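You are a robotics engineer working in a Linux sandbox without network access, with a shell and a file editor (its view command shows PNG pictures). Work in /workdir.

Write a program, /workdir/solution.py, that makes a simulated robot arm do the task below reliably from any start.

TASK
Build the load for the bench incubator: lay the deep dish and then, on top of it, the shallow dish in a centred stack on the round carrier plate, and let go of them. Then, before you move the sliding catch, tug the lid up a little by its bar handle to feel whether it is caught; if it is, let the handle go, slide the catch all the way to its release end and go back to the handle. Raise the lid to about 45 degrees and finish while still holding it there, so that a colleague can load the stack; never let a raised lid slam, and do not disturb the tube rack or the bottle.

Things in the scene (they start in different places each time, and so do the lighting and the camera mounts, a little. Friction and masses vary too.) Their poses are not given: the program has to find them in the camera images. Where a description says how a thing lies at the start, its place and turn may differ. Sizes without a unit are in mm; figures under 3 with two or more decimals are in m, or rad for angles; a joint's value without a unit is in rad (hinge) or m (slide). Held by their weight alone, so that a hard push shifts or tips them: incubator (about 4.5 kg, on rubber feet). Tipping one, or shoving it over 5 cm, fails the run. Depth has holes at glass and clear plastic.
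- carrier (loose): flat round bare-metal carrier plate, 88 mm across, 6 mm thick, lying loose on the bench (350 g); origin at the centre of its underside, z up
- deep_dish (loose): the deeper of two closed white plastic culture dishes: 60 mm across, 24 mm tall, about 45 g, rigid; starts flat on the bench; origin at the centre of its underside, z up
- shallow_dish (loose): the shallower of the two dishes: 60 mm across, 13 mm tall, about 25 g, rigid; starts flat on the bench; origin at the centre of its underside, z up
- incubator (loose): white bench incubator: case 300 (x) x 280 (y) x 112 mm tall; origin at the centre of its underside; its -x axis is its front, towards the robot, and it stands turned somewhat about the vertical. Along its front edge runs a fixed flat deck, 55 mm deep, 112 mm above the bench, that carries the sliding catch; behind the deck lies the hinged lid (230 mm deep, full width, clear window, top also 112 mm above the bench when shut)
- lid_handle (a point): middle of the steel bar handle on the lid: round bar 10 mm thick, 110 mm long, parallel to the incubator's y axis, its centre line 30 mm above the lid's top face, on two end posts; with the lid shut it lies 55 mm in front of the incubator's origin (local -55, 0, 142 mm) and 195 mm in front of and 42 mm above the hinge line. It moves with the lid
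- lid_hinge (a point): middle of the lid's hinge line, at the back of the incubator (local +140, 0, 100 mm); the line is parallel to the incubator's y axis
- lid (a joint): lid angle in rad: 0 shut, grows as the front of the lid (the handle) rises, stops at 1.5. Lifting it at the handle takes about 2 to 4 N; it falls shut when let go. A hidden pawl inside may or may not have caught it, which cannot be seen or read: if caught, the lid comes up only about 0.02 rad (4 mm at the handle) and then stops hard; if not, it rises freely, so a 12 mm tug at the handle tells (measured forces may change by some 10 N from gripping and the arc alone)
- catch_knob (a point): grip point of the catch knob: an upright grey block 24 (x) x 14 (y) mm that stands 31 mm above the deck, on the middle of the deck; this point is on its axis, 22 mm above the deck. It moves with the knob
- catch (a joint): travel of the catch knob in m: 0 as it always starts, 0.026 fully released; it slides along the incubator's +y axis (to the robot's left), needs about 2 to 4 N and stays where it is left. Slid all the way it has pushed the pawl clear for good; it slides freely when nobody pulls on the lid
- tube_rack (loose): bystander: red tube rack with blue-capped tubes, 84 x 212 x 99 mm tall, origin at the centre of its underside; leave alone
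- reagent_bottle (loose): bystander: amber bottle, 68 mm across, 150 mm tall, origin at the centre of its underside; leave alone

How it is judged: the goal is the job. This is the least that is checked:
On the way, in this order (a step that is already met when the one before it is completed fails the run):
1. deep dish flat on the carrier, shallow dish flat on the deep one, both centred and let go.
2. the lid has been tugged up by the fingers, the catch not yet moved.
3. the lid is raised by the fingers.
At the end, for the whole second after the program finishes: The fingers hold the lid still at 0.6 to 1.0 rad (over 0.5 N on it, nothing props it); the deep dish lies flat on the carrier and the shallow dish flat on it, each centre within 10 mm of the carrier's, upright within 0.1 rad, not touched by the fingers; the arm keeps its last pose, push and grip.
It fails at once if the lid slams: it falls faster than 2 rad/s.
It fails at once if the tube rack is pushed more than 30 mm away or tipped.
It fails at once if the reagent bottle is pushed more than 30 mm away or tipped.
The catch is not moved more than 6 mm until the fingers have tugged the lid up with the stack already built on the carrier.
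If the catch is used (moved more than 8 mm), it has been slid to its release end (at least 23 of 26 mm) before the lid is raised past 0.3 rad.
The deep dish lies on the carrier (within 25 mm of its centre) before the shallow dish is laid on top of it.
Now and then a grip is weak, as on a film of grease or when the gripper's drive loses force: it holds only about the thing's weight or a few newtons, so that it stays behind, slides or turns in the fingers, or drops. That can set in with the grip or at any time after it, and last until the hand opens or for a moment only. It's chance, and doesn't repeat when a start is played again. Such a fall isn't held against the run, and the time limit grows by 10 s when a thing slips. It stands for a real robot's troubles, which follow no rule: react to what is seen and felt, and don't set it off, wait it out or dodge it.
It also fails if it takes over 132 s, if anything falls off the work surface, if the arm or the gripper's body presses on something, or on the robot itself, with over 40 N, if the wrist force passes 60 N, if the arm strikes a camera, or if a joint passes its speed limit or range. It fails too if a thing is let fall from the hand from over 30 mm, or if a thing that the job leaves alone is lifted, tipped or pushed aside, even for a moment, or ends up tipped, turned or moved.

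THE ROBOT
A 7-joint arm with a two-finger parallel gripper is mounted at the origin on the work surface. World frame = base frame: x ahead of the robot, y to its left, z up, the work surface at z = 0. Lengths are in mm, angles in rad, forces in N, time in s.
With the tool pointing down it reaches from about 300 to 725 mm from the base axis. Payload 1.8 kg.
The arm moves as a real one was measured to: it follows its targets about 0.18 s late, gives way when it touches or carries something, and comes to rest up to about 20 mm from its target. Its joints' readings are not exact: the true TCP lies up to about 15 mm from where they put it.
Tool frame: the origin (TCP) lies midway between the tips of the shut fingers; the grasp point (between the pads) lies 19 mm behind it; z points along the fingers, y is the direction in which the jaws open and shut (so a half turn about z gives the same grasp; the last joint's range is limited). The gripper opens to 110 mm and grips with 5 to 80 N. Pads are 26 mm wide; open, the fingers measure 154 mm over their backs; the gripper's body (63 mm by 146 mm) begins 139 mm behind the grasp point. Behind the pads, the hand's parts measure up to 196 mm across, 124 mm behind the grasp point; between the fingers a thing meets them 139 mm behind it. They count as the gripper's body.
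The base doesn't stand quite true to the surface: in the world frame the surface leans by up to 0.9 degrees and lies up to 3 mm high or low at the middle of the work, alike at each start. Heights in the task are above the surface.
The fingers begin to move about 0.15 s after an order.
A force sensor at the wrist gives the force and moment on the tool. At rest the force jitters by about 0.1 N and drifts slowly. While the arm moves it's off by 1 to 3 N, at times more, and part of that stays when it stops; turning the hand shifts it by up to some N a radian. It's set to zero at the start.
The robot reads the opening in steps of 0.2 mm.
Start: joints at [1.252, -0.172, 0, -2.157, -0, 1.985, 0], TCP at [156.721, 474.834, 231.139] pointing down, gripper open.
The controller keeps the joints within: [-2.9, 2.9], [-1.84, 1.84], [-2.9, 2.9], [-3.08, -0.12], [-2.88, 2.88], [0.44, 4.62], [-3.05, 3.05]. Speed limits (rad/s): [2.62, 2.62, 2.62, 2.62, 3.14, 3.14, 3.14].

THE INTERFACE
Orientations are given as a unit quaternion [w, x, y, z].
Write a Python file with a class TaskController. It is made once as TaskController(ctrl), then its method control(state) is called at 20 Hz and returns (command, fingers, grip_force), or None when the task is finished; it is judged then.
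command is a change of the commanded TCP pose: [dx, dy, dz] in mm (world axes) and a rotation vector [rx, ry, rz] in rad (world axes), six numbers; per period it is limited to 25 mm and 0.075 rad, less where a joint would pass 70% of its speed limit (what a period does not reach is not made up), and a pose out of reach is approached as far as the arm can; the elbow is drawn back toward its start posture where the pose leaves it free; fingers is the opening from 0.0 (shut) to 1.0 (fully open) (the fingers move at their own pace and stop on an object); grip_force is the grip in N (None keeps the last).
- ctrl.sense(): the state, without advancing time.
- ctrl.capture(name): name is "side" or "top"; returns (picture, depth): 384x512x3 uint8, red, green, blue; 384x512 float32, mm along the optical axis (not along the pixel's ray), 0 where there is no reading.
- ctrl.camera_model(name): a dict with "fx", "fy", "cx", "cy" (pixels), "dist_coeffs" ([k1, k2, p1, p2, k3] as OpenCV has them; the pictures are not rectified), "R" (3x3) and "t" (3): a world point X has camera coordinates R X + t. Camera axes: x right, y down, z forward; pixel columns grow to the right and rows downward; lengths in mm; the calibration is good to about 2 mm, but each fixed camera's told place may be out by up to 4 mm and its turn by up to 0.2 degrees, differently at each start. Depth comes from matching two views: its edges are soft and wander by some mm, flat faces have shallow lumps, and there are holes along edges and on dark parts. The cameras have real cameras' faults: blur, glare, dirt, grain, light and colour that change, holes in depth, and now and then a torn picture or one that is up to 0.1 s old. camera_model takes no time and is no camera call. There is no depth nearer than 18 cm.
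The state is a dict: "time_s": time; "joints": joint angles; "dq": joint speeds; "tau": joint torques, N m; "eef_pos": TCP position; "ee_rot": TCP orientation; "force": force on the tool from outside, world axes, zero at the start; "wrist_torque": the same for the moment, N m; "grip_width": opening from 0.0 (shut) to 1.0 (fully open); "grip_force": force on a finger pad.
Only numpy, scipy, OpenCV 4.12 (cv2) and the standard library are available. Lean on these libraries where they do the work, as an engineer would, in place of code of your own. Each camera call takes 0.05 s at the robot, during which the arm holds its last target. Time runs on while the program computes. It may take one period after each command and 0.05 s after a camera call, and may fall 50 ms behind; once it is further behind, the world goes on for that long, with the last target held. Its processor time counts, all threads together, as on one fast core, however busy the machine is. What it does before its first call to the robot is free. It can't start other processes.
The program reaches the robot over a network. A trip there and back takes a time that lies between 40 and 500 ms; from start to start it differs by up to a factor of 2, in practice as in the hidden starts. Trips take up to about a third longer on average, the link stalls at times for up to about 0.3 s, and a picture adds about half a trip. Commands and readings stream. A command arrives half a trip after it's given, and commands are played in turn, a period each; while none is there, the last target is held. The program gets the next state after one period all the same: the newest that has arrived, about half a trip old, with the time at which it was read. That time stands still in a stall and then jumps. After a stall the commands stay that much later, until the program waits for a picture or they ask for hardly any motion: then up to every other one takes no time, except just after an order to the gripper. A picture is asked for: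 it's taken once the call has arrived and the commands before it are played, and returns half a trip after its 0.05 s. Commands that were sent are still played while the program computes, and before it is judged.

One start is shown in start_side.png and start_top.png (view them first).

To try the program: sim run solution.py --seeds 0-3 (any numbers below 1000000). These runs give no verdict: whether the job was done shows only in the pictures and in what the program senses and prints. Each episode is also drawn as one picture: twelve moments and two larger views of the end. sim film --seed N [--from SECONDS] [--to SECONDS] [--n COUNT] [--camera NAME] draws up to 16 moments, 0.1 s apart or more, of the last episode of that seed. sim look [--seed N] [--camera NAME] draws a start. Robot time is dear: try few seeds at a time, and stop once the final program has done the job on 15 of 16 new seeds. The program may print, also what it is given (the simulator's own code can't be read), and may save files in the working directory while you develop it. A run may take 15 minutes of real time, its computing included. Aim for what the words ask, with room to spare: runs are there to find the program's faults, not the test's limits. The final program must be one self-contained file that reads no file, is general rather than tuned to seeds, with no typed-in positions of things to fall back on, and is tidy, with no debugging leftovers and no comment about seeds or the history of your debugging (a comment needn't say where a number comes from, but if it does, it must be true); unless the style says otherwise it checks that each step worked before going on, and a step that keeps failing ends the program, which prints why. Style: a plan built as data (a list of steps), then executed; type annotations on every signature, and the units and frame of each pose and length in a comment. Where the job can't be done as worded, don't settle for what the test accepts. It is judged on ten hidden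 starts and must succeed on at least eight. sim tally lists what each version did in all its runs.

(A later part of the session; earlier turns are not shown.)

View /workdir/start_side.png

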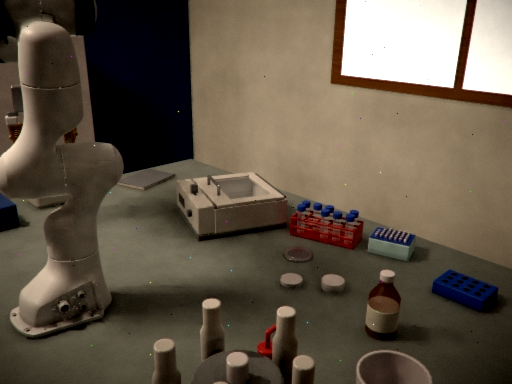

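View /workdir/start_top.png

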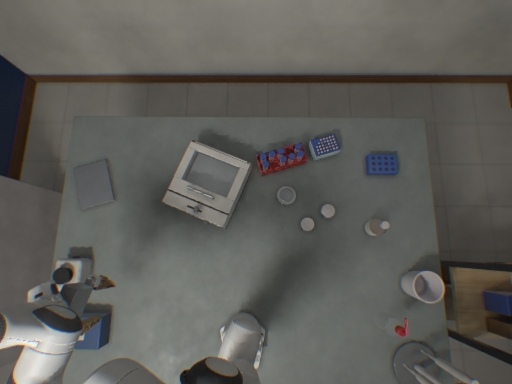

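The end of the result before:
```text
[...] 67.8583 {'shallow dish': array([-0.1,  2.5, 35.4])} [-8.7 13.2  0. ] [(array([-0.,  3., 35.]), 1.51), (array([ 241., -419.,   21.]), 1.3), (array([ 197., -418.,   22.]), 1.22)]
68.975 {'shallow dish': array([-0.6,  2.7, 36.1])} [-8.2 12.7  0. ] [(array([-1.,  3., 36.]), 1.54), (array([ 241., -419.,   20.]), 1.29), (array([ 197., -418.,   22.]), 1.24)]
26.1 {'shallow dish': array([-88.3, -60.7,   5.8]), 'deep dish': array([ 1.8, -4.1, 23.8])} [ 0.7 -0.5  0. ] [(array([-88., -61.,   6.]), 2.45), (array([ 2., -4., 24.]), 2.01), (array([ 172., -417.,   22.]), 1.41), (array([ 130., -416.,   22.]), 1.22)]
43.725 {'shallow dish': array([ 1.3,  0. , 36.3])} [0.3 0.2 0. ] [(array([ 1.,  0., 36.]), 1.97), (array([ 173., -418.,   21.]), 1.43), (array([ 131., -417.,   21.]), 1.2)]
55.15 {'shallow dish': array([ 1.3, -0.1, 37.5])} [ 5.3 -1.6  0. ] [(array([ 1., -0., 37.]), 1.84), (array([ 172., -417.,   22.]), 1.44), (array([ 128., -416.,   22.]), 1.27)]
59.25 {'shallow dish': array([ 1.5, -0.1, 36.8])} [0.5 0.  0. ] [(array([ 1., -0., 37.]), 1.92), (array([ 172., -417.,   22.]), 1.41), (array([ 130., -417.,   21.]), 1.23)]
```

```bash
cd /workdir; python3 dev/mk.py; sim run dev/logged.py --seeds 1-4
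```

```text
seed 1: ran (105.69 s, 0.47 s of it while the program computed)
  peaks (forces smoothed over 0.04 s; joint_speed as a share of its limit): {'wrist_N': 13.43, 'joint_speed': 0.47}
  printed:
      0.0 s  survey the bench
      0.0 s  lay the deep dish on the carrier
      DBG touched at -0.0
      DBG grip [  2.8  -1.6 -20.4] 4.2 57.5 [37.5 37.5]
      DBG lay [-0.6 -0. ] -0.5 -1.3
      DBG {'shallow dish': (array([141.8, -90.9,   3.5]), array([141.6, -90.7])), 'deep dish': (array([ 3.4, -0.2, 23. ]), array([ 3.2, -0.1]))} [0.2 0.  0. ] [ 13.   8.   3.  -0.   2. -15.  -6.  -3.   5.  -1.]
      the stack is centred within 3.4 mm
     27.2 s  lay the shallow dish on the deep one
      DBG grip [-0.4  0.9 -5.7] 5.7 56.7 [37.5 37.5]
     36.0 s  failed: it slipped out of the fingers
     36.0 s  lay the shallow dish on the deep one
      DBG grip [-1.4  0.9 -6.3] 5.6 55.2 [37.5 37.5]
      DBG lay [-0.8  0.6] -0.4 0.3
      DBG {'shallow dish': (array([ 1.6,  0.1, 35.8]), array([ 2. , -0.1]))} [ 1.3 -0.7  0. ] [  5.  11.  12.   3.  12. -15.  -6.  -4.   4.  -2.]
      the stack is centred within 1.6 mm
     60.6 s  tug the lid
      DBG handle [-0.5  0.1  0.6]
      DBG handle [-1.4  0.2  0. ] [-5.7 -2.   3.8]
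      tug: hand up 6.6 mm, lid up 6.0 mm, pull 12.7 N
      the lid is caught
     72.2 s  release the catch
      catch: pushed 27.4 mm, against 12.6 N at the end
      DBG [-124.9   -3.9  122.1]
     86.4 s  raise the lid and hold it
      DBG handle [-0.7  1.2  0.3]
      DBG handle [-0.8  1.3  0.3] [-5.1 -1.6  3.5]
      tug: hand up 15.9 mm, lid up 15.4 mm, pull 2.7 N
      the lid is free
      holding the lid at 44 degrees
      DBG [-4.  -3.3  1.8] 5.226244343891403 25.05890754844586
    104.1 s  done
    log 38394 rt 0.34
seed 2: ran (62.8 s, 0.5 s of it while the program computed)
  peaks (forces smoothed over 0.04 s; joint_speed as a share of its limit): {'wrist_N': 9.09, 'joint_speed': 0.42}
  printed:
      0.0 s  survey the bench
      0.0 s  lay the deep dish on the carrier
      DBG touched at -5.5
      DBG grip [  2.6  -3.7 -21.4] 3.4 57.5 [45. 45.]
      DBG lay [-0.4 -0.3] -1.4 0.6
      DBG {'shallow dish': (array([  41.1, -138.2,    5.7]), array([  38.1, -136.9])), 'deep dish': (array([ 2.5,  1. , 24.1]), array([-0.5,  2.4]))} [ 2.3 -0.2  0. ] [ 11.  14.  -5.   5.  12. -13.   5.   4.   3.   4.]
      the stack is centred within 2.7 mm
     25.3 s  lay the shallow dish on the deep one
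      DBG grip [-0.6 -0.  -7.7] 5.3 56.7 [37.5 37.5]
      DBG lay [-2. -0.] 0.4 -0.5
      DBG {'shallow dish': (array([-1.7,  0.5, 36.7]), array([-0.2,  0.3]))} [ 0.6 -0.2  0. ] [ 13.   9.  -4.   2.  15. -14.   6.   5.   2.   4.]
      the stack is centred within 1.8 mm
     44.1 s  tug the lid
      DBG handle [-0.1  0.2  0.4]
      DBG handle [0.5 0.4 0.8] [-0.3  0.1  0.3]
      tug: hand up 15.5 mm, lid up 16.1 mm, pull 3.5 N
      the lid is free
     55.6 s  raise the lid and hold it
      holding the lid at 42 degrees
      DBG [-4.9 -0.8  1.1] 6.968325791855204 25.02838689921191
     61.2 s  done
    log 16065 rt 0.24
seed 3: ran (127.95 s, 0.5 s of it while the program computed)
  peaks (forces smoothed over 0.04 s; joint_speed as a share of its limit): {'wrist_N': 16.08, 'joint_speed': 0.33}
  printed:
      0.0 s  survey the bench
      0.0 s  lay the deep dish on the carrier
      DBG touched at 1.0
      DBG grip [  1.9  -1.  -19.7] 4.5 57.5 [37.5 37.5]
     14.6 s  failed: it slipped out of the fingers
     14.6 s  lay the deep dish on the carrier
      DBG grip [ -0.4   0.4 -18.6] 5.5 57.0 [37.5 37.5]
      DBG lay [0.6 0.1] -0.1 1.1
      DBG {'shallow dish': (array([  56. , -269.2,    5.8]), array([  55.2, -269.3])), 'deep dish': (array([ 0.1, -2.4, 23.2]), array([-0.7, -2.5]))} [0. 0. 0.] [ 10.   6.  -0.   2.   8. -14.  -2.   3.   2.  -2.]
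      the stack is centred within 2.4 mm
     41.2 s  lay the shallow dish on the deep one
      DBG grip [ 0.1 -0.  -8.3] 5.4 55.5 [45. 45.]
      DBG lay [0.3 0.4] 0.0 0.2
      DBG {'shallow dish': (array([ 0.9, -0.7, 36.3]), array([ 0.4, -1.1]))} [2.6 0.4 0. ] [ 11.   4.  -4.  -0.   8. -14.  -2.   4.   3.  -2.]
      the stack is centred within 2.6 mm
     62.0 s  tug the lid
      DBG handle [0.4 0.2 0.4]
      DBG handle [3.9 0.3 1.5] [ 1.3 -0.4  0.7]
      tug: hand up 6.5 mm, lid up 5.6 mm, pull 13.9 N
      the lid is caught
     73.7 s  release the catch
      catch: pushed 35.6 mm, against 11.7 N at the end
      DBG [-123.5   -1.8  120.6]
     88.9 s  failed: the catch's end stop is not felt where it should be
     88.9 s  release the catch
      catch: pushed 35.6 mm, against 11.5 N at the end
      DBG [-122.9   -1.9  121. ]
    101.5 s  failed: the catch's end stop is not felt where it should be
    101.5 s  release the catch
      catch: pushed 35.6 mm, against 11.7 N at the end
      DBG [-122.6   -1.9  120.9]
    113.7 s  failed: the catch's end stop is not felt where it should be
    113.7 s  release the catch
      catch: pushed 35.5 mm, against 11.7 N at the end
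      DBG [-122.6   -2.   119. ]
    126.3 s  failed: the catch's end stop is not felt where it should be
    Giving up: could not release the catch in 4 tries; last because the catch's end stop is not felt where it should be.
    log 57805 rt 0.21
seed 4: ran (63.01 s, 0.34 s of it while the program computed)
  peaks (forces smoothed over 0.04 s; joint_speed as a share of its limit): {'wrist_N': 6.41, 'joint_speed': 0.36}
  printed:
      0.0 s  survey the bench
      0.0 s  lay the deep dish on the carrier
      DBG touched at -3.6
      DBG grip [  3.   -2.3 -20.7] 3.3 57.5 [45. 45.]
      DBG lay [-1.6  0.2] -1.5 -0.7
      DBG {'shallow dish': (array([ 117. , -128.3,    4.6]), array([ 114.8, -127.5])), 'deep dish': (array([ 3. , -0.6, 24.8]), array([0.8, 0.2]))} [0. 0. 0.] [ 3.  4.  5. -7. 12. -4.  1. -3. -1.  1.]
      the stack is centred within 3.1 mm
     25.1 s  lay the shallow dish on the deep one
      DBG grip [ 0.6  1.3 -6. ] 6.2 54.8 [45. 45.]
      DBG lay [ 0.1 -0.1] -1.2 -1.4
      DBG {'shallow dish': (array([ 1.7, -0.2, 37.2]), array([ 1.2, -0.2]))} [1.5 1.4 0. ] [ 2.  4.  9. -5. 14. -9. -1. -3. -1. -0.]
      the stack is centred within 1.7 mm
     44.7 s  tug the lid
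      DBG handle [-0.5 -0.1  1. ]
      DBG handle [ 0.4 -0.   1.3] [0.4 0.1 0.3]
      tug: hand up 16.9 mm, lid up 16.2 mm, pull 2.5 N
      the lid is free
     55.6 s  raise the lid and hold it
      holding the lid at 43 degrees
      DBG [-4.  -1.8  1.4] 5.226244343891403 25.02176406829676
     61.4 s  done
    log 3297 rt 0.26
seed 1 drawn, picture: /workdir/pics/film_16_1.png
seed 2 drawn, picture: /workdir/pics/film_16_2.png
seed 3 drawn, picture: /workdir/pics/film_16_3.png
seed 4 drawn, picture: /workdir/pics/film_16_4.png
4 run
```

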